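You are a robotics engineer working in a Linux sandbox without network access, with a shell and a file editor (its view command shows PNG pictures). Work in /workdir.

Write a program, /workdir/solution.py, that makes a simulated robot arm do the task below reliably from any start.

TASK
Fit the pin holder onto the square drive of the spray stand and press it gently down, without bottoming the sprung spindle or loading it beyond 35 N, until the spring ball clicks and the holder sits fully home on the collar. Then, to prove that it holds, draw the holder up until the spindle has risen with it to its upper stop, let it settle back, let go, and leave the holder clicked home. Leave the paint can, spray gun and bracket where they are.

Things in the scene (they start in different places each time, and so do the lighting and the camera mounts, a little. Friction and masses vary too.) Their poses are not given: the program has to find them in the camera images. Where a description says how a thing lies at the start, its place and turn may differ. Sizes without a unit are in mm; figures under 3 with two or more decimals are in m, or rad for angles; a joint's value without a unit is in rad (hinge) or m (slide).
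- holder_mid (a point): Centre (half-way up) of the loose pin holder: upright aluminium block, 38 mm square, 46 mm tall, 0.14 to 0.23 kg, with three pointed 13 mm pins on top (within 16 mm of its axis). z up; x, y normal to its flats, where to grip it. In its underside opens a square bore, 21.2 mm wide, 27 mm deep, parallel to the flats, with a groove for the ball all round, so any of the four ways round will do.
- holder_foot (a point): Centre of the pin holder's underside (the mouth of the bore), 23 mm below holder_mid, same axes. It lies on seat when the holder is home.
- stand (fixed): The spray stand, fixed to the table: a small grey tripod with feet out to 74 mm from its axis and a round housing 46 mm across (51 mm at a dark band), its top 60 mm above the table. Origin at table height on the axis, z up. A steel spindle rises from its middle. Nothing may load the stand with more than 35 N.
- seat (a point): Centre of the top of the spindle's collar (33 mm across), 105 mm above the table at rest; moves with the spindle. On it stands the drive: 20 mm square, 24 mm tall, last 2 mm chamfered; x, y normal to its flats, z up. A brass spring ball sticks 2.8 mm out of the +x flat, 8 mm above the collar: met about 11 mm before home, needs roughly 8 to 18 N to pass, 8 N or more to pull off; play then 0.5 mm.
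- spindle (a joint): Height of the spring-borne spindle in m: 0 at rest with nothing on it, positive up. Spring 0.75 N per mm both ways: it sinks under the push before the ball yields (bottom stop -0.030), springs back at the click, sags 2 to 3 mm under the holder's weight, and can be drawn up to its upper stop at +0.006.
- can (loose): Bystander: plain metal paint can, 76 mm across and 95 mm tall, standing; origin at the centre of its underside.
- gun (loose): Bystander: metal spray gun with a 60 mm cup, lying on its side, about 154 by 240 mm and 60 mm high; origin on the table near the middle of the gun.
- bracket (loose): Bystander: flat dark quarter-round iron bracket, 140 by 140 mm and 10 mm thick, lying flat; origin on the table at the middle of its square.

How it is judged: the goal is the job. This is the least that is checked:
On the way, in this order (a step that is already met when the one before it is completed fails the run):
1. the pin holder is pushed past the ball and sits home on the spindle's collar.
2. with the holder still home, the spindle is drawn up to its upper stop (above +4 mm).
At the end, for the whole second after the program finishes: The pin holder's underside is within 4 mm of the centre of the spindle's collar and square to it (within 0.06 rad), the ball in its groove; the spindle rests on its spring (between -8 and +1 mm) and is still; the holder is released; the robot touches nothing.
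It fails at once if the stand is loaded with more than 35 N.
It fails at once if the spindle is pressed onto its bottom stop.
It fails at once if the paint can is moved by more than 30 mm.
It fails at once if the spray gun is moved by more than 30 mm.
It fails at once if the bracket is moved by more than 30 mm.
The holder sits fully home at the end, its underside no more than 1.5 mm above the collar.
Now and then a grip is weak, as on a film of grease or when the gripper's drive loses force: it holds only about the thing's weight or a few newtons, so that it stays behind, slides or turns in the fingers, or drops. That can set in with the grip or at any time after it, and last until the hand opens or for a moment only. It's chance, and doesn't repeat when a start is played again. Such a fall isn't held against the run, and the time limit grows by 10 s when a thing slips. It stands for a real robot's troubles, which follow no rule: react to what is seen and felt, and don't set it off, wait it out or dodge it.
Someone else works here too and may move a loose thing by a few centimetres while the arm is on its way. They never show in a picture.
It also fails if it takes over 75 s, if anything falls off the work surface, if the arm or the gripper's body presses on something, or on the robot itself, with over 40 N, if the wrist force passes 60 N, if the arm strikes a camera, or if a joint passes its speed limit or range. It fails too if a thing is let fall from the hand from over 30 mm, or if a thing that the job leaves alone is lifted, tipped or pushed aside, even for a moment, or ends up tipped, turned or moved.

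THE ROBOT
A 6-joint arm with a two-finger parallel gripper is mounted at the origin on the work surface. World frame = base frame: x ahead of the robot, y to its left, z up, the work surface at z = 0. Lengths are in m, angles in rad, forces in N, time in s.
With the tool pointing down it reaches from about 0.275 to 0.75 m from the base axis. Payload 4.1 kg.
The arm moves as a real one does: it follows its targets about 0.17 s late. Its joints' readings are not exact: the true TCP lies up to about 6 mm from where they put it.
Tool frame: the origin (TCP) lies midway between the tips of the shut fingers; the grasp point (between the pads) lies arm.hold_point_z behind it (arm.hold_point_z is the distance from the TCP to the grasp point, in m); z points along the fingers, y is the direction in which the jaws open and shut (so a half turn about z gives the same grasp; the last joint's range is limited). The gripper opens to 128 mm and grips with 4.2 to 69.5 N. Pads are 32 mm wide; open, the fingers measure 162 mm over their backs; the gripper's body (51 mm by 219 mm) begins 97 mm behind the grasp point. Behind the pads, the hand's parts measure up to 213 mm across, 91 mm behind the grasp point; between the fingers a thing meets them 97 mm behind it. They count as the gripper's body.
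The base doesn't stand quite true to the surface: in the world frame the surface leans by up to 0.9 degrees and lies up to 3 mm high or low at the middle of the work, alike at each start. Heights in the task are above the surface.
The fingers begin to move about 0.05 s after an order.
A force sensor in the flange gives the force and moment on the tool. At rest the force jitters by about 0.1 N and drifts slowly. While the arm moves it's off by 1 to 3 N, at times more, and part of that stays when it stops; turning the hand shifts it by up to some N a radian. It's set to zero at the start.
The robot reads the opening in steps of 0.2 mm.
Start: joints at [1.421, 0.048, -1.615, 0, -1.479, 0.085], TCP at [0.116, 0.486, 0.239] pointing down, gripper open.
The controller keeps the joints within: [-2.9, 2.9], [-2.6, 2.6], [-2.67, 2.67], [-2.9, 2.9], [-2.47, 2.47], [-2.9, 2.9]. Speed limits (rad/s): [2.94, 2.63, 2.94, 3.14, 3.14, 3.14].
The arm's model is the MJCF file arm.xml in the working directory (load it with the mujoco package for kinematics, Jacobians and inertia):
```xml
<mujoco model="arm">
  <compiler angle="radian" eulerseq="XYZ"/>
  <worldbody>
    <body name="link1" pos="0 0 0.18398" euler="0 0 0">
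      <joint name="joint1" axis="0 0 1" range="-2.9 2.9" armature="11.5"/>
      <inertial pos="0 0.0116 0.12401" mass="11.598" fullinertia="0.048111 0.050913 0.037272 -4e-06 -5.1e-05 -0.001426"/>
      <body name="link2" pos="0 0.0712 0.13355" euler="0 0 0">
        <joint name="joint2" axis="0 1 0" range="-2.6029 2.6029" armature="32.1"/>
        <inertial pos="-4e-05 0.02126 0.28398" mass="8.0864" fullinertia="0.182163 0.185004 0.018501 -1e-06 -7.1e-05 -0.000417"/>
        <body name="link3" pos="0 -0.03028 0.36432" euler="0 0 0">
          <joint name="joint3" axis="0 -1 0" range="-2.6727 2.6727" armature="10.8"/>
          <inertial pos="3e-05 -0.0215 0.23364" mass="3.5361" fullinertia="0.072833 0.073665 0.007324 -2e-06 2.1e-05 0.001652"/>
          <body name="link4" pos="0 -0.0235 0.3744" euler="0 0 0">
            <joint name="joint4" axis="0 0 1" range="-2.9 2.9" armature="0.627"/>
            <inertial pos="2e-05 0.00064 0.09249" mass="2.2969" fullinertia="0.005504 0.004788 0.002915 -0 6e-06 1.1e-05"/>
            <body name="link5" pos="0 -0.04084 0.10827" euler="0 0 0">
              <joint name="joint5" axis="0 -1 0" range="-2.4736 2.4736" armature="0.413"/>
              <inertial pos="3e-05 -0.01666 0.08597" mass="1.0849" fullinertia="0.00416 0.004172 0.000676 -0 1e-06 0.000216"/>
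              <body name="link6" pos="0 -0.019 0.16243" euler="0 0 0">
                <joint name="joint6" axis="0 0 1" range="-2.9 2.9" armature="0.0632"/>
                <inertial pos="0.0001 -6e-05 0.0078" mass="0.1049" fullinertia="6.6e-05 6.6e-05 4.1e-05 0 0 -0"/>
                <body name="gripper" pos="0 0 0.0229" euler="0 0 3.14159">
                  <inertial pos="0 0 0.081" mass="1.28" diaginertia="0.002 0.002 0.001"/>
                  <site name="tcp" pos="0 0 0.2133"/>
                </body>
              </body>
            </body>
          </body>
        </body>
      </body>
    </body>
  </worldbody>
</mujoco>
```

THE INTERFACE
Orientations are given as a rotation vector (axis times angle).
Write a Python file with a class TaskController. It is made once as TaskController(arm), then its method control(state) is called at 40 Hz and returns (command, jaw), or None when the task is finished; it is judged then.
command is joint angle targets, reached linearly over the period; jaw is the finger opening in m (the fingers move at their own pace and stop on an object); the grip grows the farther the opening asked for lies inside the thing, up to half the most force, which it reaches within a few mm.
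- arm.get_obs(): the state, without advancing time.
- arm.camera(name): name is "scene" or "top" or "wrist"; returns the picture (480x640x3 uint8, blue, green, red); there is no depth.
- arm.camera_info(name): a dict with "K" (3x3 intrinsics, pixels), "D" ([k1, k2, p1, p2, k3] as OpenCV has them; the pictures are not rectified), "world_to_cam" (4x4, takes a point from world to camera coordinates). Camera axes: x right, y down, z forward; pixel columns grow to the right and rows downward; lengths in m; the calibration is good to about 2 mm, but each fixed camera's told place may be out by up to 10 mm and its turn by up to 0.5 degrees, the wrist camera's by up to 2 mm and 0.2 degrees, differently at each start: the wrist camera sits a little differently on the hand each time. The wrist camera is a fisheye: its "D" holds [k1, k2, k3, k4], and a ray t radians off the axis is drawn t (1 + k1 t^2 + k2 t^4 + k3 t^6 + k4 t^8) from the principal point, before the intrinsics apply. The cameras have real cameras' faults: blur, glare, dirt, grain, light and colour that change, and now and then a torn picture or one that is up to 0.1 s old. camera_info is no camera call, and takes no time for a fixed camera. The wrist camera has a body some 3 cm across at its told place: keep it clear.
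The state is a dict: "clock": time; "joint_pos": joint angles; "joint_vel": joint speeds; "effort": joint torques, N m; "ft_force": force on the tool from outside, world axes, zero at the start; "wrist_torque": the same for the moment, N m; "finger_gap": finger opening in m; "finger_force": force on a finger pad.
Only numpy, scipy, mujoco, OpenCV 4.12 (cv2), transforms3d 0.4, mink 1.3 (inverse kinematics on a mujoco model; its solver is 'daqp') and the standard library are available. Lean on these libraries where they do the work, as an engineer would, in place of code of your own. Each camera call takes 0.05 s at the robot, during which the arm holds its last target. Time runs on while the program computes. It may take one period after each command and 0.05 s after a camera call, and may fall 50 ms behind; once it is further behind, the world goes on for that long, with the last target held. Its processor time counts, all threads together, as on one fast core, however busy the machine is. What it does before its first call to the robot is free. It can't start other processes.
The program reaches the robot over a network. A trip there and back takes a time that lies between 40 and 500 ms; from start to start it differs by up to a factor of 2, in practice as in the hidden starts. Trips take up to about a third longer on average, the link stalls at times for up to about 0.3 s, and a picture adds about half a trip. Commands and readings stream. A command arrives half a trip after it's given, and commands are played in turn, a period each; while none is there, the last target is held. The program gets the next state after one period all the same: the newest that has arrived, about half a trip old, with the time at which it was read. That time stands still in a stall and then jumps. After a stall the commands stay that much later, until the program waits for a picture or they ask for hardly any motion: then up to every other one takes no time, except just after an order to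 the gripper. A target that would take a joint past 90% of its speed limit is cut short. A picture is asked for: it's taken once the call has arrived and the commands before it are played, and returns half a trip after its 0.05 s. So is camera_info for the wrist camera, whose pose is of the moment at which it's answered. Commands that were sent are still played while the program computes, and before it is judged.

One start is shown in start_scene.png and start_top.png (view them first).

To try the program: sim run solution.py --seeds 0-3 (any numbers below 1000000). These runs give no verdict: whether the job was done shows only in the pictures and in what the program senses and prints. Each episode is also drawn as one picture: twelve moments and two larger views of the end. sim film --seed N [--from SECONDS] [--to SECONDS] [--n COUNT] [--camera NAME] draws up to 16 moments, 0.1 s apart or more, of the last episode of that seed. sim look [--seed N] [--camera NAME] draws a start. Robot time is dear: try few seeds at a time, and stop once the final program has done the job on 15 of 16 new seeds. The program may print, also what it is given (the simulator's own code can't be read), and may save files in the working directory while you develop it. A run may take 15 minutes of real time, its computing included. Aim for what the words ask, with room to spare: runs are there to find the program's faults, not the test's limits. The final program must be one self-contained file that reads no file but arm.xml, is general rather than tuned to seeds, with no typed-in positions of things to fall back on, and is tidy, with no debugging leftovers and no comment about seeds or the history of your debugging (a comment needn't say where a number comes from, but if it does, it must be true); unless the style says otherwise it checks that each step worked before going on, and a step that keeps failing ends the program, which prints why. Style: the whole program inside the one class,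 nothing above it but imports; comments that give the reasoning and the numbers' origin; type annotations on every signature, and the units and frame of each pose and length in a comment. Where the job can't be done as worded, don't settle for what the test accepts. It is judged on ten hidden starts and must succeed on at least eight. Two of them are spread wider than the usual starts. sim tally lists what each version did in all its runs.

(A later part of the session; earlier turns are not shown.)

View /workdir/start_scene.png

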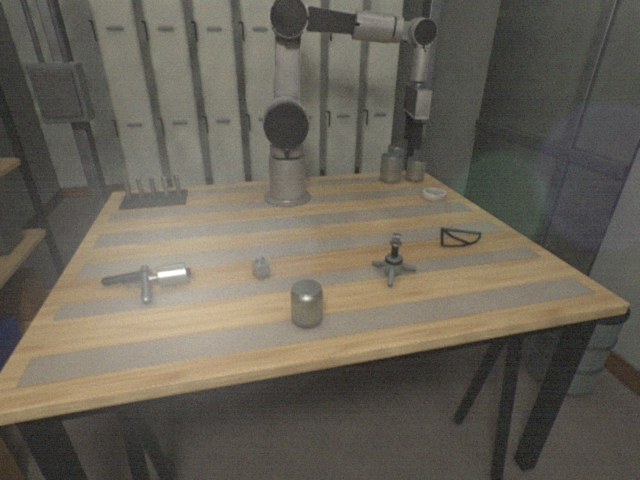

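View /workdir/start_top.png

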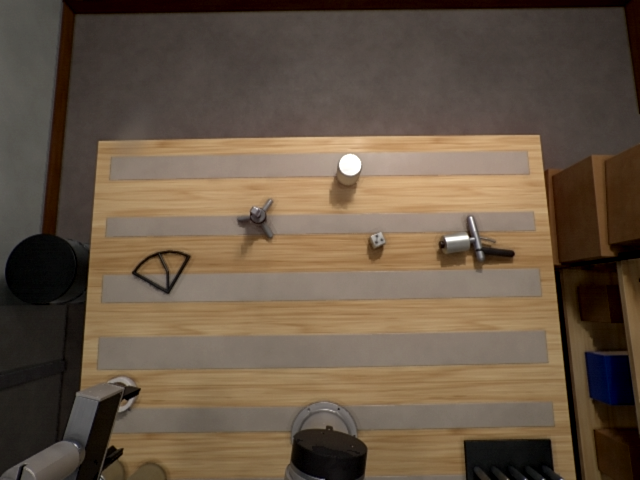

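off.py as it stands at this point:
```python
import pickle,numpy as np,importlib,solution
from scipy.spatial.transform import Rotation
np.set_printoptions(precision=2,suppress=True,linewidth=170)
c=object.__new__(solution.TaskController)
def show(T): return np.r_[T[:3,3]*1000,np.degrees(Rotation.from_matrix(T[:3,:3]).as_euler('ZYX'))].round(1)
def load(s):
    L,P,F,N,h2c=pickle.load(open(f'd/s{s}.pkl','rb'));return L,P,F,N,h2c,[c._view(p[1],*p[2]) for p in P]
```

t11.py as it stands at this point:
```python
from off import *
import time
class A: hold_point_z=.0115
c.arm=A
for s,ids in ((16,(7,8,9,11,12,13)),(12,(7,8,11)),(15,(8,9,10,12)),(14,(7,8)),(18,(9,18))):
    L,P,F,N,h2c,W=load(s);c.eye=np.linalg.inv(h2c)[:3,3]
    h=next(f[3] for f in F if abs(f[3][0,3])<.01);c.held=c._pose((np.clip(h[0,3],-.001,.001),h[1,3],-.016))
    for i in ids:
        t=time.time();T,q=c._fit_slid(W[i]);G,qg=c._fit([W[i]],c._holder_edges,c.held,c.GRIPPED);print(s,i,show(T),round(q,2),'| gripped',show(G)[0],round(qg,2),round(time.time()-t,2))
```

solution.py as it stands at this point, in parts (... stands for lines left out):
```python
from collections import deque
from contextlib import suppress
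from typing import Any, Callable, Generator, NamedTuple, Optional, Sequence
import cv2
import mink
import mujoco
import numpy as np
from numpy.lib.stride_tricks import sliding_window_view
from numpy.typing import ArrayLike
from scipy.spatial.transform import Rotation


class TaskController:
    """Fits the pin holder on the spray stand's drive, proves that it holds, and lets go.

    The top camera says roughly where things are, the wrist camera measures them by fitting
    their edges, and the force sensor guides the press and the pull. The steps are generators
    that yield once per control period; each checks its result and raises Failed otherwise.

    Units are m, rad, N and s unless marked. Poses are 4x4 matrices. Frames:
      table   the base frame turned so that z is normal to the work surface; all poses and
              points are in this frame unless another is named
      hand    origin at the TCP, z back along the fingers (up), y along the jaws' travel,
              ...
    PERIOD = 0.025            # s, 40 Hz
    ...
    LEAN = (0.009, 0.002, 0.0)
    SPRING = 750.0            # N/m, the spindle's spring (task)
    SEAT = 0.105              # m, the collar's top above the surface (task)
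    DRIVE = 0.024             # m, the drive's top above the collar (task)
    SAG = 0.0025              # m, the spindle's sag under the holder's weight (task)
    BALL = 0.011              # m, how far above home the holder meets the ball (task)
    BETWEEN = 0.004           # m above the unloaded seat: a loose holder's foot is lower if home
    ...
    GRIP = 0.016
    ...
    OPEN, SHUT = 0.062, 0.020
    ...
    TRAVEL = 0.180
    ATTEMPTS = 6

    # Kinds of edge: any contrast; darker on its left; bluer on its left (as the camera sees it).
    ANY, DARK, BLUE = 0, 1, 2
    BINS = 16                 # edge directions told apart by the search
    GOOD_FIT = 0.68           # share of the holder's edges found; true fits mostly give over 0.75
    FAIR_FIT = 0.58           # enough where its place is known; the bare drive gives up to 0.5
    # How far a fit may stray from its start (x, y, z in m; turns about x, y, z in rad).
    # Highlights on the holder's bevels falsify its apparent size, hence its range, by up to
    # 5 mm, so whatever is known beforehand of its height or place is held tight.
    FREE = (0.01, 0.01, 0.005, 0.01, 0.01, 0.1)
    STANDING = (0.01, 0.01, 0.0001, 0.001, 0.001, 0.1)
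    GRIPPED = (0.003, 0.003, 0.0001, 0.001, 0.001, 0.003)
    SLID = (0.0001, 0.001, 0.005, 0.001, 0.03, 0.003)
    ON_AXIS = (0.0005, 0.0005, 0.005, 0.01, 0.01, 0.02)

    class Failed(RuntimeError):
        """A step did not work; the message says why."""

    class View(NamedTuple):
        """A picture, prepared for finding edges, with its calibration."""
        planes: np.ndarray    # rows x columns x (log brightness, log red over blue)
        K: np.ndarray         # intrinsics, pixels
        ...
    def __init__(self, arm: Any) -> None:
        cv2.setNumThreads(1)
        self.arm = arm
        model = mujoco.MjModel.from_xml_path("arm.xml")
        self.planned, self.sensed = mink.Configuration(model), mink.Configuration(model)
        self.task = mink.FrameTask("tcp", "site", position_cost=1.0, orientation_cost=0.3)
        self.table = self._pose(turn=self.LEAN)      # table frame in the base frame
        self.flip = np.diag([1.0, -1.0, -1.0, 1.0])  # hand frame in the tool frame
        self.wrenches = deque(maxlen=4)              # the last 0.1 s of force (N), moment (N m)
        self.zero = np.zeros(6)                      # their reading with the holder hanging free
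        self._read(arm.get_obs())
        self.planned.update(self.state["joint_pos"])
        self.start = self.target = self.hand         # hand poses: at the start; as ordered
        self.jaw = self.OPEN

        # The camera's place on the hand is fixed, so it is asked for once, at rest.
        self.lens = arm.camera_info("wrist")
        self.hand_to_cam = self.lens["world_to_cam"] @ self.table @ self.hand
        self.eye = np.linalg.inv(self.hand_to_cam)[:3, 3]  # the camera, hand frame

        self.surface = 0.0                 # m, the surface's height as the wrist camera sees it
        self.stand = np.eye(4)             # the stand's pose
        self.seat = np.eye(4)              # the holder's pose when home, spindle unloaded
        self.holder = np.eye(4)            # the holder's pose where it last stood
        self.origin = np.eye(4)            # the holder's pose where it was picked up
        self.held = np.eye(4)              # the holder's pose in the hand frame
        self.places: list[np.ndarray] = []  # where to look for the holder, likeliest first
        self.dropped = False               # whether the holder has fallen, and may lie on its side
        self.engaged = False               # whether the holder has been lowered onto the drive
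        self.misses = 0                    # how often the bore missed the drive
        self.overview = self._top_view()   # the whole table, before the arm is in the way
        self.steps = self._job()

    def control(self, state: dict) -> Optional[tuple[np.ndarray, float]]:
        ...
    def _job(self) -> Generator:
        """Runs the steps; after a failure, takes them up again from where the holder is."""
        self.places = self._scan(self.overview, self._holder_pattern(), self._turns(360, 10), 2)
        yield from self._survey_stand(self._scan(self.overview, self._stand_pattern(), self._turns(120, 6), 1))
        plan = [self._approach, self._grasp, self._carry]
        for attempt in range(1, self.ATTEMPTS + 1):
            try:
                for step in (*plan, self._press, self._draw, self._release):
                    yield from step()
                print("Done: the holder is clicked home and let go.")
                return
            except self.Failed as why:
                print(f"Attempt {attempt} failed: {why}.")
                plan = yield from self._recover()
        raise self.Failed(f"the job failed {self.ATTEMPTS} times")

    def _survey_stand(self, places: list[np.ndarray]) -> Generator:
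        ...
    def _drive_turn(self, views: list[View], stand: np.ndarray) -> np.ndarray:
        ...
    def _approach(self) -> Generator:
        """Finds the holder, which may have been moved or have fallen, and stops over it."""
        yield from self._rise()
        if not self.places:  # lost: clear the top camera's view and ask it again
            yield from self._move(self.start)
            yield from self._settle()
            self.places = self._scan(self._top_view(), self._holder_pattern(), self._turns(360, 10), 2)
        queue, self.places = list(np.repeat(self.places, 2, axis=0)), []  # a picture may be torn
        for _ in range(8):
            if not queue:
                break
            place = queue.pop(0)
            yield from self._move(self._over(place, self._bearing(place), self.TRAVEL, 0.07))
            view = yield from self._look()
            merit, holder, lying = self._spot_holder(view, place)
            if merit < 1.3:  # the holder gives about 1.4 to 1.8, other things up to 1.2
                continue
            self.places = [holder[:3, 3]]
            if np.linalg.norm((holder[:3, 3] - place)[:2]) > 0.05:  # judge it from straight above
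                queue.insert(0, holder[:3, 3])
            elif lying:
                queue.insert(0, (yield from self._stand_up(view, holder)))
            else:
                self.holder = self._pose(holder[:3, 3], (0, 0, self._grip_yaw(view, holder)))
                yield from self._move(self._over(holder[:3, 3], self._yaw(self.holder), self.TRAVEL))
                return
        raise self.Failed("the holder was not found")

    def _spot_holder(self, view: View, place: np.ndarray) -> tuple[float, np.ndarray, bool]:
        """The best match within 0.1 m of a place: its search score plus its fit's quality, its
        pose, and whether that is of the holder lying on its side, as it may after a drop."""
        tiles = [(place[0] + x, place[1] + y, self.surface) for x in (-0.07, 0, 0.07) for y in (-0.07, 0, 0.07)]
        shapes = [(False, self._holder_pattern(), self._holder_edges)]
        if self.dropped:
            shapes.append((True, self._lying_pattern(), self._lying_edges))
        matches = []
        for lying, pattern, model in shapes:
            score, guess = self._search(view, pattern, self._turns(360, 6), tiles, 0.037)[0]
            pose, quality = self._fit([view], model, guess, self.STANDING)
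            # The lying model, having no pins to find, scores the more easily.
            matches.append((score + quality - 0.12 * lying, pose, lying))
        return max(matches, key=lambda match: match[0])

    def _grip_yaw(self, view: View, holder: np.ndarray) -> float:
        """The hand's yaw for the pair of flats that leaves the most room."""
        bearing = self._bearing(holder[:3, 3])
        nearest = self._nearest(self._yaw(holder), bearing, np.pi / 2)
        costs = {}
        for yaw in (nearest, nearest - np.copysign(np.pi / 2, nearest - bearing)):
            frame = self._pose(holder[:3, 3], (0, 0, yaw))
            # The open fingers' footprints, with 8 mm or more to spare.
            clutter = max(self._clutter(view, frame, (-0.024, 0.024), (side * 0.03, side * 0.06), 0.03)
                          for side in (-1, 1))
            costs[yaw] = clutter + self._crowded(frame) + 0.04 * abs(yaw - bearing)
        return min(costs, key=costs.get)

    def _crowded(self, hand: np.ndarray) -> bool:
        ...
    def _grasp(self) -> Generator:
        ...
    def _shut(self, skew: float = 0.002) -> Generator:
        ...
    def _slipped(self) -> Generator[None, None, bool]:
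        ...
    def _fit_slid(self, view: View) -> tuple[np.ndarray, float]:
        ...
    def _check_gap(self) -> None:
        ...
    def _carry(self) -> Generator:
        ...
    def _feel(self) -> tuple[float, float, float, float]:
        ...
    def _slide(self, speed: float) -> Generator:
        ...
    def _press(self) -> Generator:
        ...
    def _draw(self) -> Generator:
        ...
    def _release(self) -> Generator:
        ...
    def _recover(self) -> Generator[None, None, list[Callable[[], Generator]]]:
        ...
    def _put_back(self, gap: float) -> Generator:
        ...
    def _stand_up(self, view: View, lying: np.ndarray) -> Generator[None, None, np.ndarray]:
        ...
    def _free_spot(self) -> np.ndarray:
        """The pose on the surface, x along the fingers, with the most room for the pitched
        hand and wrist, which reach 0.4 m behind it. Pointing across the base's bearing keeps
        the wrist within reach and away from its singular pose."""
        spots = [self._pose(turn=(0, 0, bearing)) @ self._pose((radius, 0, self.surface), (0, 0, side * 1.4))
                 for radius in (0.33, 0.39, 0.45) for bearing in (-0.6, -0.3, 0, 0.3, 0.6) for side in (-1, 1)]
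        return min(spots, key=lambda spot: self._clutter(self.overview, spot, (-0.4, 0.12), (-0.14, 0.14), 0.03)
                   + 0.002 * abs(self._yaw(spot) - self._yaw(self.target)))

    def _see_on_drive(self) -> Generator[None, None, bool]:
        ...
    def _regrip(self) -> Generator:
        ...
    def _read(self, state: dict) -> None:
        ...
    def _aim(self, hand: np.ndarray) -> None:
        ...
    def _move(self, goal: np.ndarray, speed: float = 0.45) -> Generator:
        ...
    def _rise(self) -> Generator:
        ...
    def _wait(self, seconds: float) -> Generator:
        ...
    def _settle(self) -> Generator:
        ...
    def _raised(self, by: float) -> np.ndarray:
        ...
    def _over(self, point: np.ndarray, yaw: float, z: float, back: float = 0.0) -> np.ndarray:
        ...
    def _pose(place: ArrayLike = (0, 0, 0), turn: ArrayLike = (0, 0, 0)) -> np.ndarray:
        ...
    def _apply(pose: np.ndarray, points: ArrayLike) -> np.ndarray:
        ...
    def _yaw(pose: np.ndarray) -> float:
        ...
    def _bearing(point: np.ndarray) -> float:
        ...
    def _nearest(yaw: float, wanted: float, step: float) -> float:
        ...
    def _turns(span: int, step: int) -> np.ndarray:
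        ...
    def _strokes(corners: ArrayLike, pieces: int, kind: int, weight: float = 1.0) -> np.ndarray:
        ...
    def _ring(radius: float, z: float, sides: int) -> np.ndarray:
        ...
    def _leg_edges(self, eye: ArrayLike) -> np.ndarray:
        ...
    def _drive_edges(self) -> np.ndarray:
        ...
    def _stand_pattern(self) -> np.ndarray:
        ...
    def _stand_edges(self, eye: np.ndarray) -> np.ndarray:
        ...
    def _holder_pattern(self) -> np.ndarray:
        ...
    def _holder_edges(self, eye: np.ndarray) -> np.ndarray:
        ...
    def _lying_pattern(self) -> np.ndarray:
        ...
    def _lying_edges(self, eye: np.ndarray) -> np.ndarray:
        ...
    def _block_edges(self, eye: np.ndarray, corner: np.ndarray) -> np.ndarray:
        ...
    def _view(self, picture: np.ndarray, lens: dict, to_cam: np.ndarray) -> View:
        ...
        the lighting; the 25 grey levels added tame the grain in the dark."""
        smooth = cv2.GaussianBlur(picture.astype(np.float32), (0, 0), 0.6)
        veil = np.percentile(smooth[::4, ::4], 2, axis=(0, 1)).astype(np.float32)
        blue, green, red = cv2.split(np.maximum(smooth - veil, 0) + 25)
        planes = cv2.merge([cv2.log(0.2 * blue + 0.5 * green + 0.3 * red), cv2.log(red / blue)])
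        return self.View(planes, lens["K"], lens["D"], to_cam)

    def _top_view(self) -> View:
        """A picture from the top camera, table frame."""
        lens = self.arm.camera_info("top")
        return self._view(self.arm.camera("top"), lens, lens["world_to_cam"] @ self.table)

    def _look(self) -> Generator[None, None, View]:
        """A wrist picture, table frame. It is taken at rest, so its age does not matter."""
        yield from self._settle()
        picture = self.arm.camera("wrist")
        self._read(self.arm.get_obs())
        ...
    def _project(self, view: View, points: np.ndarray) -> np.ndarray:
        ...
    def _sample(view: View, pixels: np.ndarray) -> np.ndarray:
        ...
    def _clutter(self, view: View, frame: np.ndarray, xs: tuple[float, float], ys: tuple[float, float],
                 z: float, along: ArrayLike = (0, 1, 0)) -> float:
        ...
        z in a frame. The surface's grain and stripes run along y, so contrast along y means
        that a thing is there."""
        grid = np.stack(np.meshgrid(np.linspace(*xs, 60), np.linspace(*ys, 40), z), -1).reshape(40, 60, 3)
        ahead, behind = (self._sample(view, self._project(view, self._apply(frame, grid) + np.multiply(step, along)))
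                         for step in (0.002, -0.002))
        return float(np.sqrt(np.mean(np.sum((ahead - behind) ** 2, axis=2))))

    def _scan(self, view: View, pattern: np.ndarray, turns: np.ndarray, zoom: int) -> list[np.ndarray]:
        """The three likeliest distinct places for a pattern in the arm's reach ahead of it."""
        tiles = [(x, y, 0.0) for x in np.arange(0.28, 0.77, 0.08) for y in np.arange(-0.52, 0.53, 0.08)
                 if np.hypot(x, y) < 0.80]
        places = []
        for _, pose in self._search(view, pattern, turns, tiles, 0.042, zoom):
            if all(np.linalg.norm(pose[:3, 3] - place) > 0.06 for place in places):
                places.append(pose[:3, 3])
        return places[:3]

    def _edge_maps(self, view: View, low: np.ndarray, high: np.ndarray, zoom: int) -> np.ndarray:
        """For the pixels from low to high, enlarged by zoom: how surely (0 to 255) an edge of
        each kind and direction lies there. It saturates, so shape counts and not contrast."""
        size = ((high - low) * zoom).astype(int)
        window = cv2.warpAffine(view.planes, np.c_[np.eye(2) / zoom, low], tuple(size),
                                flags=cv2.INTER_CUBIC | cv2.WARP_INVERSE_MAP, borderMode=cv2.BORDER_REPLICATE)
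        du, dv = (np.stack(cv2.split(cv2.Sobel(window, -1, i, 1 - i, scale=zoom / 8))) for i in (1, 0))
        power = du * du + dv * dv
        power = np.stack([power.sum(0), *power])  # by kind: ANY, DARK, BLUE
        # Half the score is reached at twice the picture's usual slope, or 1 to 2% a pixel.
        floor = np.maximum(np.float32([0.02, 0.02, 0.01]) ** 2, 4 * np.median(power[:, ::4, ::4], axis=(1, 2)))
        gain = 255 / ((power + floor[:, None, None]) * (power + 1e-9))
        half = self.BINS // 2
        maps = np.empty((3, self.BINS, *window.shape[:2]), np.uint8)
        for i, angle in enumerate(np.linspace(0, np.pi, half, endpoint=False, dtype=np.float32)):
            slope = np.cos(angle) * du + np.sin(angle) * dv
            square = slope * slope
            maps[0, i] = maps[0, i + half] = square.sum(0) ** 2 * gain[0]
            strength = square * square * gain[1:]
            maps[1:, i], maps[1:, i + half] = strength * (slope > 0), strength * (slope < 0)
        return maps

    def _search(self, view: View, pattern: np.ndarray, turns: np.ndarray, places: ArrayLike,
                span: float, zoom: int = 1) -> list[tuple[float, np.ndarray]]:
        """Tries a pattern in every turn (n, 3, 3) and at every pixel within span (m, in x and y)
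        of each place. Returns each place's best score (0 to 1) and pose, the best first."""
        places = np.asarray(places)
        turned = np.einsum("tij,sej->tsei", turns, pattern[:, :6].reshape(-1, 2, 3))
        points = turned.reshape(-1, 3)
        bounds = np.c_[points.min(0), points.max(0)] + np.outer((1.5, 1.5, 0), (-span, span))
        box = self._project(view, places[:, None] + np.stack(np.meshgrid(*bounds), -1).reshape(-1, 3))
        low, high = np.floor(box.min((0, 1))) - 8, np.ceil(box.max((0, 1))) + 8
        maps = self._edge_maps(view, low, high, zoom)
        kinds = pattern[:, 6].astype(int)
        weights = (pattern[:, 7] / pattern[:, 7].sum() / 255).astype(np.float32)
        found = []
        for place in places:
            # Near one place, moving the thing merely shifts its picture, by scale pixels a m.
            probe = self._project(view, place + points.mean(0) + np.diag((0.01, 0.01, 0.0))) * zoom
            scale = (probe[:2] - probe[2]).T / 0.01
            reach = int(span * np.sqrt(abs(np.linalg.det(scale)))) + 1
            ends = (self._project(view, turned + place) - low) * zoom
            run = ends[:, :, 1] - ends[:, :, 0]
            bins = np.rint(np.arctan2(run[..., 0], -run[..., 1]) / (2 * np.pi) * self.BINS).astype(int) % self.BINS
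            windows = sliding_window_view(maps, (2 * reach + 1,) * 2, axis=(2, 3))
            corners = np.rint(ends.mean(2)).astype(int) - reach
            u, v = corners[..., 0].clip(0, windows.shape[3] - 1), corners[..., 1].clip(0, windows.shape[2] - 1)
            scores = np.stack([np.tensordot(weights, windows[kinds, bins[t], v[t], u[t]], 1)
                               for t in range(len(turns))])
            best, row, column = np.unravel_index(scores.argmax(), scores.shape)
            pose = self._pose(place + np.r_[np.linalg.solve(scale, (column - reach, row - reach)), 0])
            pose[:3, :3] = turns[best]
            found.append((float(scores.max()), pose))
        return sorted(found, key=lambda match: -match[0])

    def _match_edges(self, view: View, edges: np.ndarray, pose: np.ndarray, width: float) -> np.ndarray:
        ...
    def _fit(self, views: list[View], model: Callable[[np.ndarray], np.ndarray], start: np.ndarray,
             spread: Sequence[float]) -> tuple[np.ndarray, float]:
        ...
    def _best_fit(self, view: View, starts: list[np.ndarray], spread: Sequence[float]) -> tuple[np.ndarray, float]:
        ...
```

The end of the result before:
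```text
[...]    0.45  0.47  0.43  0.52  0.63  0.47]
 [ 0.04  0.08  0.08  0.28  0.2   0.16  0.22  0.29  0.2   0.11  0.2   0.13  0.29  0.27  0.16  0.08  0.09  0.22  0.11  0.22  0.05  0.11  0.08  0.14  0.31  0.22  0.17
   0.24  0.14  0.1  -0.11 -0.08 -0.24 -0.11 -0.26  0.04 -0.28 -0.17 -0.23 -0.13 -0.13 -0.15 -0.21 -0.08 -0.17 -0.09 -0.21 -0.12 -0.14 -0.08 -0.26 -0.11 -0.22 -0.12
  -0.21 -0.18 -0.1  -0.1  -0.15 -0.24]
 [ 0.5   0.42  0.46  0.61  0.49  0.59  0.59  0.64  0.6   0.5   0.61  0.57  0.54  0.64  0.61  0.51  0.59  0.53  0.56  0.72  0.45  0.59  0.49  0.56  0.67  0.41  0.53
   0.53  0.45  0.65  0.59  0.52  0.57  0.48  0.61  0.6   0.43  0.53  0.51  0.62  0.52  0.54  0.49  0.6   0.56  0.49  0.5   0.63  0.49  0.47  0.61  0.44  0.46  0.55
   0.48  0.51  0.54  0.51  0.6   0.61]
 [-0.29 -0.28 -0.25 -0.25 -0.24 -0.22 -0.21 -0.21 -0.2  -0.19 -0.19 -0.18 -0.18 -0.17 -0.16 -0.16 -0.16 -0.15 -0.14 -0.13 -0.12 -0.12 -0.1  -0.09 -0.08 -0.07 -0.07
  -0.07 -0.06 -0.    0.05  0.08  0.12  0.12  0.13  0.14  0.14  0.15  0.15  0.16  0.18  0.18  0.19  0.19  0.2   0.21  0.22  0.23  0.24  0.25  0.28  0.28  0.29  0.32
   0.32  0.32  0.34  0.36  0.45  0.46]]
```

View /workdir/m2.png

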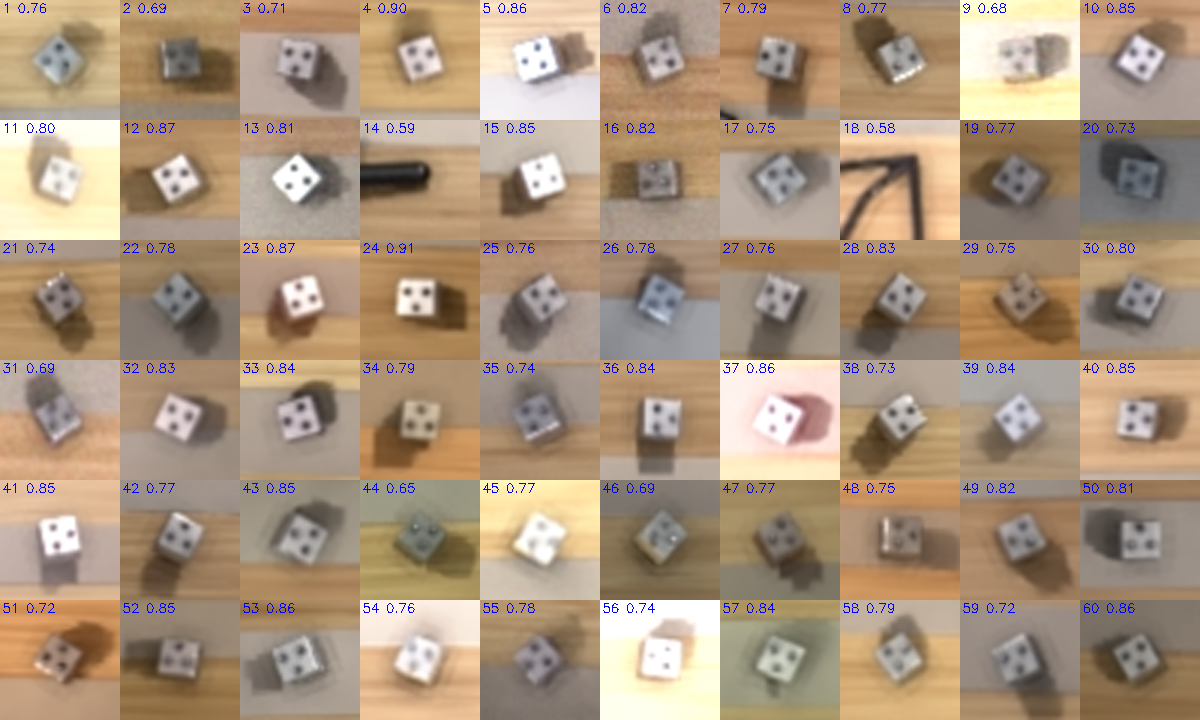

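```bash
cd /workdir && for s in $(seq 1 60) 1001; do f=$(sim look --seed $s --camera scene | sed 's/picture: //'); mv $f looks/scene_$s.png; done; f=$(sim look --seed 1001 --camera top | sed 's/picture: //'); mv $f looks/top_1001.png; ls looks | wc -l
cat > t11.py <<'E'
from off import *
import cv2,glob,time
d=pickle.load(open(sorted(glob.glob('d/p_*'))[0],'rb'))
xs,ys=np.arange(.2,.88,.004),np.arange(-.64,.64,.004)
def speck(view):
    grid=np.stack(np.meshgrid(ys,xs,.025),-1)[:,:,0][...,[1,0,2]]
    flat=c._sample(view,c._project(view,grid))
    e=np.linalg.norm(cv2.Sobel(flat,-1,1,0,ksize=3),axis=2)
    e=e*e/(e*e+(5*np.median(e))**2)
    a=cv2.GaussianBlur(e,(0,0),4);b=cv2.GaussianBlur(e,(0,0),12)
    return e,flat
o=[]
for s in (1001,14,18,9,44,56):
    r=[]
    for k in('top','scene'):
        w=c._view(cv2.imread(f'looks/{k}_{s}.png'),d[k][1],d[k][1]['world_to_cam']);t=time.time();e,f=speck(w);print(time.time()-t)
        r+=[np.clip((f[...,0]-3)*90,0,255),e*255]
    o.append(np.hstack(r))
cv2.imwrite('m.png',np.vstack(o).astype(np.uint8))
E
python t11.py
```

View /workdir/m.png

```text
122
0.024930238723754883
0.02042841911315918
0.02820301055908203
0.02633070945739746
0.02167201042175293
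0.01538848876953125
0.02422499656677246
0.02068161964416504
0.02031397819519043
0.02382516860961914
0.023488283157348633
0.02685713768005371
```

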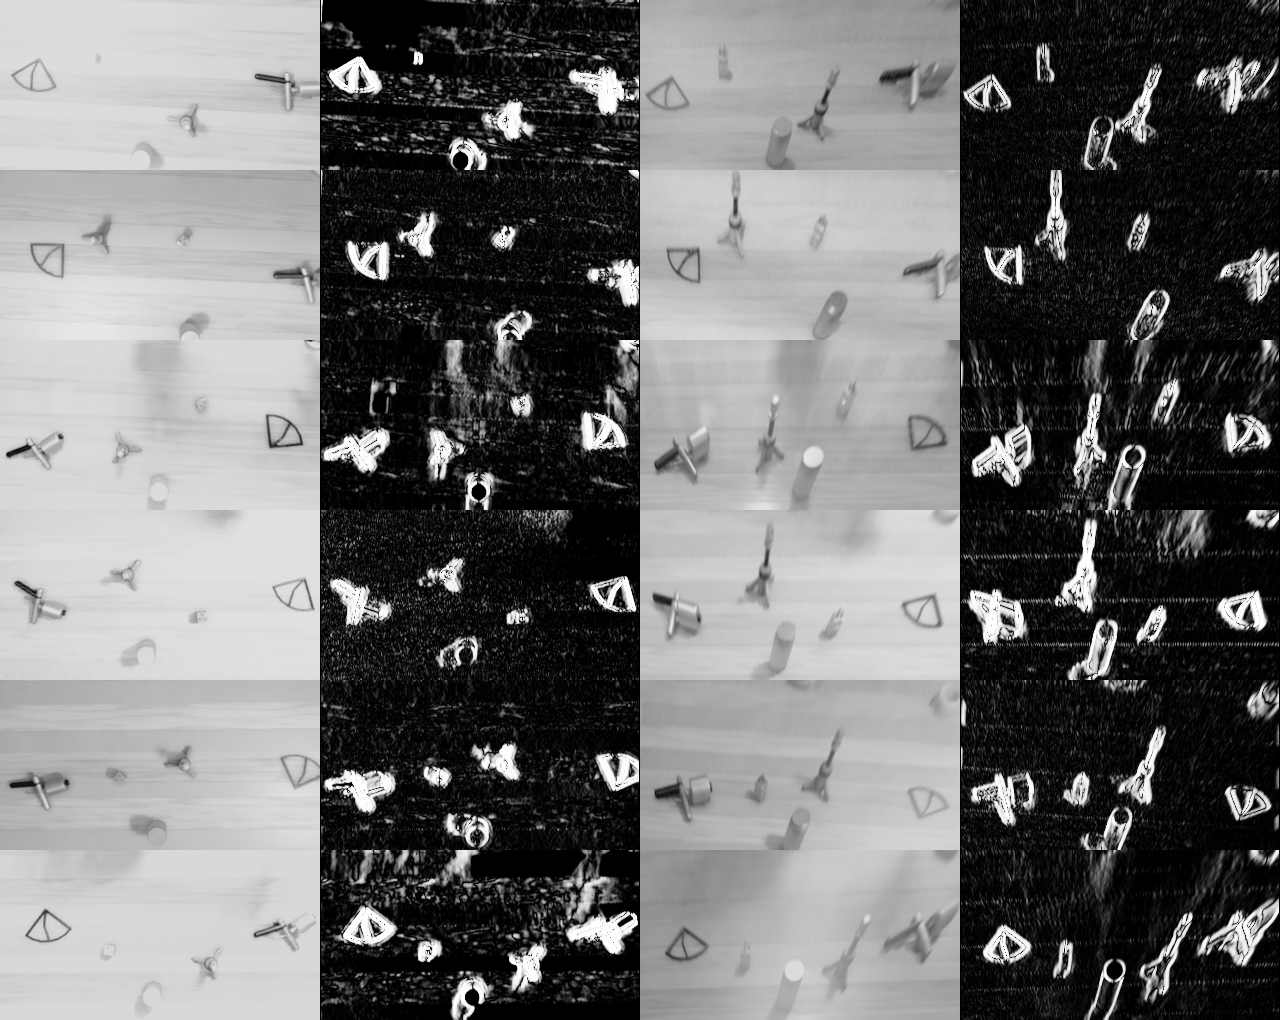

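```bash
cd /workdir && cat > t11.py <<'E'
from off import *
import cv2,glob,time
d=pickle.load(open(sorted(glob.glob('d/p_*'))[0],'rb'))
T=np.load('truth.npy');truth={s:T[s-1,2:4] for s in range(1,61)};truth[1001]=np.array([.45,-.255]);truth[14]=np.array([.465,.085]);truth[18]=np.array([.455,.16])
grid=np.stack(np.meshgrid(np.arange(.16,.9,.004),np.arange(-.66,.66,.004),.025,indexing='ij'),-1)[:,:,0]
ring=cv2.circle(np.zeros((41,41),np.uint8),(20,20),18,1,2)
reach=(grid[...,0]>.24)&(np.hypot(grid[...,0],grid[...,1])<.8)&(abs(grid[...,1])<.56)
def E(view,k):
    flat=c._sample(view,c._project(view,grid))
    e=(cv2.Sobel(flat,-1,1,0)**2).sum(2)
    return cv2.GaussianBlur(e/(e+k*np.median(e)+1e-3),(0,0),3.5)
W={s:[c._view(cv2.imread(f'looks/{k}_{s}.png'),d[k][1],d[k][1]['world_to_cam']) for k in('top','scene')] for s in truth}
for k in (25,60):
  Es={s:[E(w,k) for w in W[s]] for s in truth}
  for name,f in dict(sum=lambda a,b:a+b-cv2.dilate(a+b,ring),each=lambda a,b:a+b-cv2.dilate(a,ring)-cv2.dilate(b,ring),mn=lambda a,b:a+b-2*cv2.dilate(np.minimum(a,b),ring),tp=lambda a,b:a+b-2*cv2.dilate(a,ring),geo=lambda a,b:np.sqrt(a*b)-cv2.dilate(np.sqrt(a*b),ring)).items():
    M=[];off=[]
    for s in truth:
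        m=np.where(reach,f(*Es[s]),-9);dist=np.linalg.norm(grid[...,:2]-truth[s],axis=2)
        M.append(m[dist<.04].max()-m[dist>.07].max());off.append(dist.flat[m.argmax()])
    i=np.argsort(M)[:6];print(k,name,np.array(M)[i],np.array(list(truth))[i],np.median(M).round(2),np.sort(off)[-6:])
E
python t11.py
```

```text
25 sum [-0.54 -0.43 -0.31 -0.08  0.    0.01] [   7 1001   30   16   28   20] 0.34 [0.03 0.04 0.23 0.28 0.44 0.8 ]
25 each [-0.15 -0.11 -0.1  -0.1   0.04  0.06] [  29   30   28 1001   57   48] 0.43 [0.02 0.02 0.13 0.24 0.45 0.72]
25 mn [-0.61 -0.44 -0.23  0.07  0.08  0.13] [   7   30 1001   16   31   12] 0.53 [0.02 0.03 0.03 0.23 0.28 0.8 ]
25 tp [-0.47 -0.39 -0.28 -0.23 -0.22 -0.19] [ 7 30 12 53 48 29] 0.48 [0.32 0.45 0.5  0.58 0.58 0.7 ]
25 geo [-0.37 -0.29 -0.19  0.01  0.07  0.07] [   7 1001   30   16   31   58] 0.27 [0.03 0.03 0.03 0.23 0.28 0.8 ]
60 sum [-0.49 -0.3  -0.26 -0.08 -0.07 -0.05] [   7   30 1001   16   20    2] 0.27 [0.28 0.3  0.44 0.53 0.79 0.8 ]
60 each [-0.16 -0.09 -0.01 -0.    0.05  0.06] [  30   29   28    2 1001   48] 0.39 [0.02 0.02 0.24 0.24 0.3  0.72]
60 mn [-0.61 -0.43 -0.21 -0.03 -0.02  0.02] [   7   30 1001   16   31    2] 0.43 [0.03 0.28 0.42 0.51 0.51 0.8 ]
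60 tp [-0.44 -0.31 -0.18 -0.14 -0.14 -0.1 ] [ 7 30 12 48 53 57] 0.42 [0.25 0.45 0.5  0.58 0.58 0.67]
60 geo [-0.38 -0.26 -0.2  -0.03  0.03  0.03] [   7 1001   30   16   31   58] 0.22 [0.03 0.03 0.23 0.27 0.43 0.8 ]
```

```bash
cd /workdir && sed -i '/^for k in (25,60)/,$d' t11.py && cat >> t11.py <<'E'
tiles=[(x,y,0.) for x in np.arange(.28,.77,.08) for y in np.arange(-.52,.53,.08) if np.hypot(x,y)<.8]
S={s:c._search(W[s][0],c._holder_pattern(),c._turns(360,10),tiles,.042,2) for s in truth}
ST={s:c._search(W[s][0],c._stand_pattern(),c._turns(120,6),tiles,.042,1)[0][1][:2,3] for s in truth}
for k in (40,60):
 lone={s:sum(e-cv2.dilate(e,ring) for e in [E(w,k) for w in W[s]]) for s in truth}
 for rad in (.01,.03):
  for al in (0,.2,.3,.5,1):
    M=[]
    for s in truth:
        P=np.array([p[:2,3] for _,p in S[s]]);v=np.array([sc+al*lone[s][np.linalg.norm(grid[...,:2]-p[:2,3],axis=2)<rad].max() for sc,p in S[s]])
        v[np.linalg.norm(P-ST[s],axis=1)<.06]=-9
        dist=np.linalg.norm(P-truth[s],axis=1);M.append(v[dist<.06].max()-v[dist>.06].max())
    i=np.argsort(M)[:6];print(k,rad,al,np.array(M)[i],np.array(list(truth))[i],np.median(M).round(2))
print([(round(sc,2),p[:2,3]) for sc,p in S[1001] if np.linalg.norm(p[:2,3]-truth[1001])<.08])
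m=np.where(reach,lone[1001],-9)
for _ in range(4):
    i=m.argmax();p=grid.reshape(-1,3)[i];print(m.max(),p);m[np.linalg.norm(grid-p,axis=2)<.07]=-9
E
python t11.py
```

```text
40 0.01 0 [-0.25 -0.01 -0.    0.08  0.12  0.13] [1001   18   14    2   44   21] 0.22
40 0.01 0.2 [-0.18  0.04  0.1   0.19  0.21  0.23] [1001   18   14   48   28   44] 0.37
40 0.01 0.3 [-0.16  0.07  0.15  0.2   0.21  0.24] [1001   18   14   28   48   59] 0.42
40 0.01 0.5 [-0.12  0.12  0.19  0.21  0.24  0.25] [1001   18   28   29   48   14] 0.53
40 0.01 1 [-0.03  0.11  0.15  0.25  0.31  0.34] [1001   29   28   18   48   59] 0.77
40 0.03 0 [-0.25 -0.01 -0.    0.08  0.12  0.13] [1001   18   14    2   44   21] 0.22
40 0.03 0.2 [-0.18  0.02  0.08  0.11  0.17  0.19] [1001   18   14    2   48   28] 0.35
40 0.03 0.3 [-0.16  0.04  0.12  0.12  0.18  0.18] [1001   18   14    2   28   48] 0.4
40 0.03 0.5 [-0.13  0.07  0.14  0.15  0.19  0.2 ] [1001   18   28    2   48   14] 0.51
40 0.03 1 [-0.05  0.06  0.16  0.19  0.21  0.22] [1001   28   18   29    2   48] 0.72
60 0.01 0 [-0.25 -0.01 -0.    0.08  0.12  0.13] [1001   18   14    2   44   21] 0.22
60 0.01 0.2 [-0.16  0.04  0.09  0.2   0.21  0.23] [1001   18   14   48   28   59] 0.37
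60 0.01 0.3 [-0.13  0.06  0.14  0.21  0.21  0.24] [1001   18   14   28   48   59] 0.43
60 0.01 0.5 [-0.08  0.11  0.19  0.23  0.24  0.24] [1001   18   28   29   14   48] 0.53
60 0.01 1 [0.02 0.14 0.16 0.23 0.32 0.35] [1001   29   28   18   48   59] 0.75
60 0.03 0 [-0.25 -0.01 -0.    0.08  0.12  0.13] [1001   18   14    2   44   21] 0.22
60 0.03 0.2 [-0.16  0.02  0.07  0.1   0.17  0.19] [1001   18   14    2   48   28] 0.34
60 0.03 0.3 [-0.14  0.03  0.1   0.11  0.17  0.18] [1001   18   14    2   28   48] 0.4
60 0.03 0.5 [-0.09  0.07  0.13  0.14  0.18  0.19] [1001   18    2   28   14   48] 0.51
60 0.03 1 [0.02 0.05 0.14 0.17 0.22 0.22] [1001   28   18    2   48   29] 0.71
[(0.37, array([ 0.43, -0.24])), (0.36, array([ 0.43, -0.24])), (0.31, array([ 0.52, -0.28])), (0.19, array([ 0.4 , -0.25])), (0.18, array([ 0.4 , -0.24]))]
0.124934286 [ 0.43 -0.25  0.03]
0.07240404 [ 0.54 -0.17  0.03]
0.054451093 [ 0.75 -0.26  0.03]
0.03990339 [ 0.56 -0.04  0.03]
```

```bash
cd /workdir && python - <<'E'
import pickle
for s in (19,21):
    N=pickle.load(open(f'd/s{s}.pkl','rb'))[3];print(s);print('\n'.join(n for n in N if float(n.split()[0])>15 or 'seat' in n))
E
cat fA.py fC.py fD.py
```

```bash
cd /workdir && cp solution.py v16.py && python - <<'E'
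s=open('solution.py').read()
def rep(a,b,n=1):
    global s
    assert s.count(a)==n,(a,s.count(a));s=s.replace(a,b)
rep('''    The top camera says roughly where things are, the wrist camera measures them by fitting
    their edges, and the force sensor guides the press and the pull.''','''    The fixed cameras say roughly where things are, the wrist camera measures them by fitting
    their edges, and the force sensor guides the press and the pull.''')
rep("the bare drive gives up to 0.5\n","the bare drive gives about 0.5\n")
rep('''        self.overview = self._top_view()   # the whole table, before the arm is in the way
''','''        self.top, self.scene = self._overviews()  # taken before the arm is in the way
''')
rep('''        self.places = self._scan(self.overview, self._holder_pattern(), self._turns(360, 10), 2)
        yield from self._survey_stand(self._scan(self.overview, self._stand_pattern(), self._turns(120, 6), 1))
''','''        yield from self._survey_stand(self._likeliest(self._scan(self._stand_pattern(), self._turns(120, 6), 1)))
        self.places = self._holder_places()
''')
rep('''        if not self.places:  # lost: clear the top camera's view and ask it again
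            yield from self._move(self.start)
            yield from self._settle()
            self.places = self._scan(self._top_view(), self._holder_pattern(), self._turns(360, 10), 2)
''','''        if not self.places:  # lost: clear the fixed cameras' view and ask them again
            yield from self._move(self.start)
            yield from self._settle()
            self.top, self.scene = self._overviews()
            self.places = self._holder_places()
''')
rep("# the holder gives about 1.4 to 1.8, other things up to 1.2","# the holder gives about 1.4 to 1.8, the bystanders up to 1.2")
rep('''            score, guess = self._search(view, pattern, self._turns(360, 6), tiles, 0.037)[0]
''','''            found = self._off_stand(self._search(view, pattern, self._turns(360, 6), tiles, 0.037))
            score, guess = max(found, key=lambda match: match[0])
''')
rep('''    def _grip_yaw(''','''    def _off_stand(self, found: list[Match]) -> list[Match]:
        """Marks down matches within 60 mm of the stand's axis: the drive's top, being nearer
        the camera, looks much like the holder's."""
        return [(score - (np.linalg.norm((pose - self.seat)[:2, 3]) < 0.06), pose) for score, pose in found]

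    def _grip_yaw(''')
rep('''    class Failed(RuntimeError):''','''    Match = tuple[float, np.ndarray]  # a search's score, and the pose that earned it

    class Failed(RuntimeError):''')
rep("self._clutter(self.overview, spot,","self._clutter(self.top, spot,")
rep('''    def _top_view(self) -> View:
        """A picture from the top camera, table frame."""
        lens = self.arm.camera_info("top")
        return self._view(self.arm.camera("top"), lens, lens["world_to_cam"] @ self.table)
''','''    def _overviews(self) -> list[View]:
        """Pictures from the top and the scene camera, table frame."""
        lenses = {name: self.arm.camera_info(name) for name in ("top", "scene")}
        return [self._view(self.arm.camera(name), lens, lens["world_to_cam"] @ self.table)
                for name, lens in lenses.items()]
''')
a=s.index("    def _scan(");b=s.index("    def _edge_maps(")
s=s[:a]+'''    def _scan(self, pattern: np.ndarray, turns: np.ndarray, zoom: int) -> list[Match]:
        """Searches the top picture, in tiles of 80 mm, over the arm's reach ahead of it."""
        tiles = [(x, y, 0.0) for x in np.arange(0.28, 0.77, 0.08) for y in np.arange(-0.52, 0.53, 0.08)
                 if np.hypot(x, y) < 0.80]
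        return self._search(self.top, pattern, turns, tiles, 0.042, zoom)

    @staticmethod
    def _likeliest(found: list[Match]) -> list[np.ndarray]:
        """The places of the three best matches that lie over 60 mm apart."""
        places = []
        for _, pose in sorted(found, key=lambda match: -match[0]):
            if all(np.linalg.norm(pose[:3, 3] - place) > 0.06 for place in places):
                places.append(pose[:3, 3])
        return places[:3]

    def _holder_places(self) -> list[np.ndarray]:
        """The likeliest places for the holder. Glare can wipe out its top in the top picture,
        so it also counts that both fixed cameras see a small thing standing there alone."""
        # A map in 4 mm cells at half the holder's height, where the two pictures agree on it.
        cell, xs, ys = 0.004, np.arange(0.16, 0.90, 0.004), np.arange(-0.66, 0.66, 0.004)
        grid = np.stack(np.meshgrid(xs, ys, 0.023, indexing="ij"), -1)[:, :, 0]
        ring = cv2.circle(np.zeros((41, 41), np.uint8), (20, 20), 18, 1, 2)  # 72 mm out, past its shadow
        alone = np.zeros(grid.shape[:2])
        for view in (self.top, self.scene):
            # Contrast along y, which the surface lacks, saturating far above the usual.
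            power = (cv2.Sobel(self._sample(view, self._project(view, grid)), -1, 1, 0) ** 2).sum(2)
            thing = cv2.GaussianBlur(power / (power + 60 * np.median(power) + 1e-3), (0, 0), 3.5)
            alone += thing - cv2.dilate(thing, ring)
        found = self._off_stand(self._scan(self._holder_pattern(), self._turns(360, 10), 2))
        return self._likeliest([(score + alone[abs(xs - pose[0, 3]).argmin(), abs(ys - pose[1, 3]).argmin()], pose)
                                for score, pose in found])

'''+s[b:]
rep("cell, xs, ys = 0.004, np.arange","xs, ys = np.arange")
rep("span: float, zoom: int = 1) -> list[tuple[float, np.ndarray]]:","span: float, zoom: int = 1) -> list[Match]:")
open('solution.py','w').write(s)
E
sed -i '/^grid=/,$d' t11.py; cat >> t11.py <<'E'
bad=[]
for s in truth:
    c.top,c.scene=[c._view(cv2.imread(f'looks/{k}_{s}.png'),d[k][1],d[k][1]['world_to_cam']) for k in('top','scene')]
    c.seat=c._pose(c._likeliest(c._scan(c._stand_pattern(),c._turns(120,6),1))[0]);t=time.time()
    D=[np.linalg.norm(p[:2]-truth[s]) for p in c._holder_places()]
    if D[0]>.02: print(s,np.round(D,3))
print(time.time()-t)
L,P,F,N,h2c,W=load(1001);c.seat=L[-1]['seat'];c.surface=-.0012;c.dropped=False
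for i,p in enumerate(P):
    if abs(p[3][2,3]-.18)<.002: r=c._spot_holder(W[i],c._apply(p[3],(.07,0,0)));print(i,round(r[0],2),show(r[1]))
E
python t11.py
```

```text
19
7.1 seat [535.7, -121.5, 105.7, 54.8, 0.0, 0.0] 0.0007
15.8   fit GRIPPED 0.82 [-0.8, 2.1, -16.0, -0.1, 0.0, -0.0] 
18.4   fit GRIPPED 0.87 [-0.7, 2.3, -16.0, -0.1, 0.0, -0.0] 
24.6 _recover
25.8   fit GRIPPED 0.58 [0.9, 2.8, -16.0, -0.1, 0.0, -0.0] 
25.8   fit SLID 0.89 [-0.7, 2.5, -5.6, 0.0, -1.9, 0.0] 0.63
26.6   fit ON_AXIS 0.86 [535.2, -121.5, 112.1, -35.0, -5.4, 0.5] 
26.6 _regrip
28.8   fit GRIPPED 0.81 [0.7, 2.6, -16.2, -0.0, -0.0, -0.0] 
31.3   fit GRIPPED 0.87 [0.6, 2.5, -16.2, -0.1, -0.0, -0.0] 
31.3 PRESS peak 13.10 side 4.37 home 0.0018 seat shift [0.26 0.9 ]
33.0 _recover
33.5   fit GRIPPED 0.73 [2.6, 2.7, -16.2, -0.1, -0.0, -0.0] 
33.5   fit SLID 0.89 [0.6, 2.2, -25.6, 0.0, -1.8, 0.0] 0.61
34.3   fit ON_AXIS 0.90 [534.9, -121.1, 104.3, -35.2, 0.1, 1.0] 
34.3 _regrip
36.5   fit GRIPPED 0.81 [-0.4, 2.5, -15.9, -0.1, 0.0, -0.0] 
37.9   fit GRIPPED 0.84 [-0.4, 2.5, -15.9, -0.1, 0.0, -0.0] 
37.9 PRESS peak 5.89 side 1.08 home 0.0009 seat shift [0.26 0.9 ]
44.4 DRAW peak -6.86 side 2.78 top 0.0089 level 0.0010
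45.3   fit ON_AXIS 0.91 [535.2, -121.4, 103.9, -35.4, 0.3, 1.1] 
46.4 END [-0.5, -0.5, -1.8, -90.2, 0.3, 1.1]
21
6.2 seat [633.7, 107.4, 103.6, 56.8, 0.0, 0.0] -0.0014
16.5   fit GRIPPED 0.84 [-1.0, 0.4, -16.2, 0.1, -0.0, 0.0] 
22.9   fit GRIPPED 0.67 [-3.6, 1.6, -16.1, 0.1, -0.0, 0.0] 
22.9   fit SLID 0.77 [-1.0, 1.2, -7.0, 0.0, 1.3, -0.0] 0.64
22.9 _recover
23.6   fit GRIPPED 0.79 [-1.0, 1.1, -7.0, 0.0, 1.3, -0.0] 
24.5   fit ON_AXIS 0.96 [634.2, 107.2, 111.4, -32.8, -4.6, -0.4] 
24.5 _regrip
26.7   fit GRIPPED 0.80 [1.2, 1.0, -16.3, 0.0, 0.0, -0.0] 
29.0   fit GRIPPED 0.77 [1.2, 1.1, -16.3, 0.0, 0.0, 0.0] 
29.0 PRESS peak 12.34 side 4.35 home 0.0040 seat shift [0.9  0.13]
30.6 _recover
31.1   fit GRIPPED 0.78 [2.9, 2.0, -16.3, 0.0, -0.0, -0.0] 
31.1   fit SLID 0.89 [1.2, 1.0, -23.7, -0.0, 0.4, 0.0] 0.63
31.9   fit ON_AXIS 0.90 [634.2, 107.5, 103.5, -33.6, 0.6, -0.3] 
31.9 _regrip
34.0   fit GRIPPED 0.84 [-0.6, 0.7, -15.8, 0.0, 0.0, 0.0] 
35.3   fit GRIPPED 0.81 [-0.5, 0.6, -15.8, 0.0, 0.0, 0.0] 
35.3 PRESS peak 6.24 side 0.85 home 0.0034 seat shift [0.9  0.13]
41.0 DRAW peak -6.85 side 4.88 top 0.0109 level 0.0039
41.8   fit ON_AXIS 0.95 [634.5, 107.2, 102.7, -32.8, 1.1, 0.7] 
42.9 END [-0.6, -1.0, -0.8, -89.6, 1.1, 0.7]

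def fault(s,r):
    # loose fingers in the first press, then in the first draw, each until the hand opens
    if s.jaw==s.OPEN: s.loose=False
    push=s._feel()[0]
    if s.stage=='_press' and s.count['_press']==1 and push>7: s.loose=True
    if s.stage=='_draw' and s.count['_draw']==1 and push<-2: s.loose=True
    return (r[0],.0395) if getattr(s,'loose',0) else r

def fault(s,r):
    if s.stage=='_carry' and s.count['_carry']==1 and 1.25<s.state["clock"]-s.t0<1.45: return r[0],.040
    return r

def fault(s,r):
    # first aim 5 mm off; then let go just above the drive on the second try
    if s.stage=='_carry' and s.count['_carry']==1 and not hasattr(s,'off'): s.off=1; s.seat[:3,3]+=.005*s.seat[:3,0]
    if s.stage=='_recover' and getattr(s,"off",0)==1: s.off=2; s.seat[:3,3]-=.0075*s.seat[:3,0]
    if s.stage=='_press' and s.count['_press']==2 and .7<s.state['clock']-s.t0<1.1: return r[0],.040
    return r
```

```text
20 [0.02 0.25 0.79]
1001 [0.73 0.41 0.27]
0.4011075496673584
4 1.05 [503.4 435.4  -1.2  77.2   0.    0. ]
5 1.12 [503.5 436.   -1.2  79.2   0.    0. ]
6 0.65 [545.3 -26.5  -1.2  31.9  -0.   -0. ]
13 0.81 [550.2 -16.4  -1.2  31.1  -0.   -0. ]
14 0.76 [549.5 -17.6  -1.2  29.4  -0.   -0. ]
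16 1.06 [502.9 433.3  -1.2  76.9   0.   -0. ]
17 1.03 [503.9 437.5  -1.2  78.5  -0.    0. ]
18 0.67 [545.2 -26.   -1.2  30.5  -0.    0. ]
19 0.65 [545.  -26.1  -1.2  29.4  -0.   -0. ]
26 0.8 [549.7 -16.9  -1.2  31.1  -0.   -0. ]
27 0.78 [549.7 -17.1  -1.2  30.8  -0.   -0. ]
29 1.04 [503.4 435.3  -1.2  78.3   0.    0. ]
30 1.05 [503.5 435.1  -1.2  78.2   0.    0. ]
31 0.65 [545.3 -26.5  -1.2  32.2  -0.   -0. ]
32 0.71 [542.4 -28.1  -1.2  32.3  -0.   -0. ]
37 0.8 [548.6 -16.3  -1.2  30.    0.   -0. ]
38 0.89 [693.5 131.1  -1.2   2.2  -0.   -0. ]
```

```bash
cd /workdir && sed -i '/^bad=/,$d' t11.py && cp t11.py t12.py && cat >> t12.py <<'E'
grid=np.stack(np.meshgrid(np.arange(.16,.9,.004),np.arange(-.66,.66,.004),.023,indexing='ij'),-1)[:,:,0]
reach=(grid[...,0]>.24)&(np.hypot(grid[...,0],grid[...,1])<.8)&(abs(grid[...,1])<.56)
W={s:[c._view(cv2.imread(f'looks/{k}_{s}.png'),d[k][1],d[k][1]['world_to_cam']) for k in('top','scene')] for s in truth}
ST=np.load('truth.npy')[:,:2];ST={s:ST[s-1] if s<99 else np.array([.655,.08]) for s in truth}
PW={s:[(cv2.Sobel(c._sample(w,c._project(w,grid)),-1,1,0)**2).sum(2) for w in W[s]] for s in truth}
def ell(a,b): return cv2.ellipse(np.zeros((71,71),np.uint8),(35,35),(a,b),0,0,360,1,2)
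for k,fl in ((60,1e-3),(30,.03),(30,.1),(10,.2)):
  Es={s:[cv2.GaussianBlur(p/(p+k*np.median(p)+fl),(0,0),3.5) for p in PW[s]] for s in truth}
  for r1,r2 in(((18,18),(18,18)),((18,18),(16,28)),((16,16),(15,26)),((16,26),(16,26))):
    M=[];V=[]
    for s in truth:
        a,b=Es[s];m=np.where(reach&(np.linalg.norm(grid[...,:2]-ST[s],axis=2)>.06),a+b-cv2.dilate(a,ell(*r1))-cv2.dilate(b,ell(*r2)),-9);dist=np.linalg.norm(grid[...,:2]-truth[s],axis=2)
        M.append(m[dist<.04].max()-m[dist>.07].max())
    i=np.argsort(M)[:6];print(k,fl,r1,r2,np.array(M)[i],np.array(list(truth))[i],np.median(M).round(2),round(M[-1],2))
E
python t12.py
```

```text
60 0.001 (18, 18) (18, 18) [-0.09 -0.06  0.01  0.04  0.05  0.05] [   2   29   40   28 1001   57] 0.41 0.05
60 0.001 (18, 18) (16, 28) [-0.14 -0.09 -0.05  0.01  0.05  0.08] [   2   40   30   36 1001    7] 0.47 0.05
60 0.001 (16, 16) (15, 26) [-0.44 -0.28 -0.14  0.    0.    0.01] [ 2 40 36 18 28 57] 0.34 0.04
60 0.001 (16, 26) (16, 26) [-0.31 -0.24 -0.22 -0.09 -0.08 -0.06] [ 2 53 40 30 57 48] 0.37 -0.03
30 0.03 (18, 18) (18, 18) [-0.1  -0.05 -0.03 -0.02  0.05  0.06] [   2   40   29 1001   57   15] 0.4 -0.02
30 0.03 (18, 18) (16, 28) [-0.15 -0.14 -0.04 -0.02 -0.    0.09] [  40    2   30 1001   36    7] 0.46 -0.02
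30 0.03 (16, 16) (15, 26) [-0.42 -0.36 -0.14 -0.01  0.    0.02] [   2   40   36 1001   18   57] 0.32 -0.01
30 0.03 (16, 26) (16, 26) [-0.31 -0.28 -0.23 -0.09 -0.08 -0.07] [ 2 40 53 30 57 36] 0.36 -0.07
30 0.1 (18, 18) (18, 18) [-0.21 -0.17 -0.09 -0.03  0.07  0.07] [   2   40   15 1001   18   48] 0.31 -0.03
30 0.1 (18, 18) (16, 28) [-0.28 -0.23 -0.01 -0.    0.02  0.04] [  40    2 1001   30   36    7] 0.37 -0.01
30 0.1 (16, 16) (15, 26) [-0.51 -0.47 -0.13 -0.1  -0.08 -0.05] [ 2 40 15 36 41 18] 0.25 -0.03
30 0.1 (16, 26) (16, 26) [-0.39 -0.38 -0.23 -0.16 -0.12 -0.1 ] [ 2 40 53 36 30 48] 0.29 -0.05
10 0.2 (18, 18) (18, 18) [-0.27 -0.23 -0.13 -0.07 -0.06  0.02] [   2   40   15 1001   41   18] 0.3 -0.07
10 0.2 (18, 18) (16, 28) [-0.34 -0.27 -0.04 -0.02 -0.    0.  ] [40  2 30 41  7 15] 0.31 0.01
10 0.2 (16, 16) (15, 26) [-0.54 -0.49 -0.24 -0.22 -0.09 -0.08] [   2   40   41   15   18 1001] 0.22 -0.08
10 0.2 (16, 26) (16, 26) [-0.42 -0.41 -0.2  -0.2  -0.12 -0.12] [ 2 40 53 36 30 48] 0.25 -0.08
```

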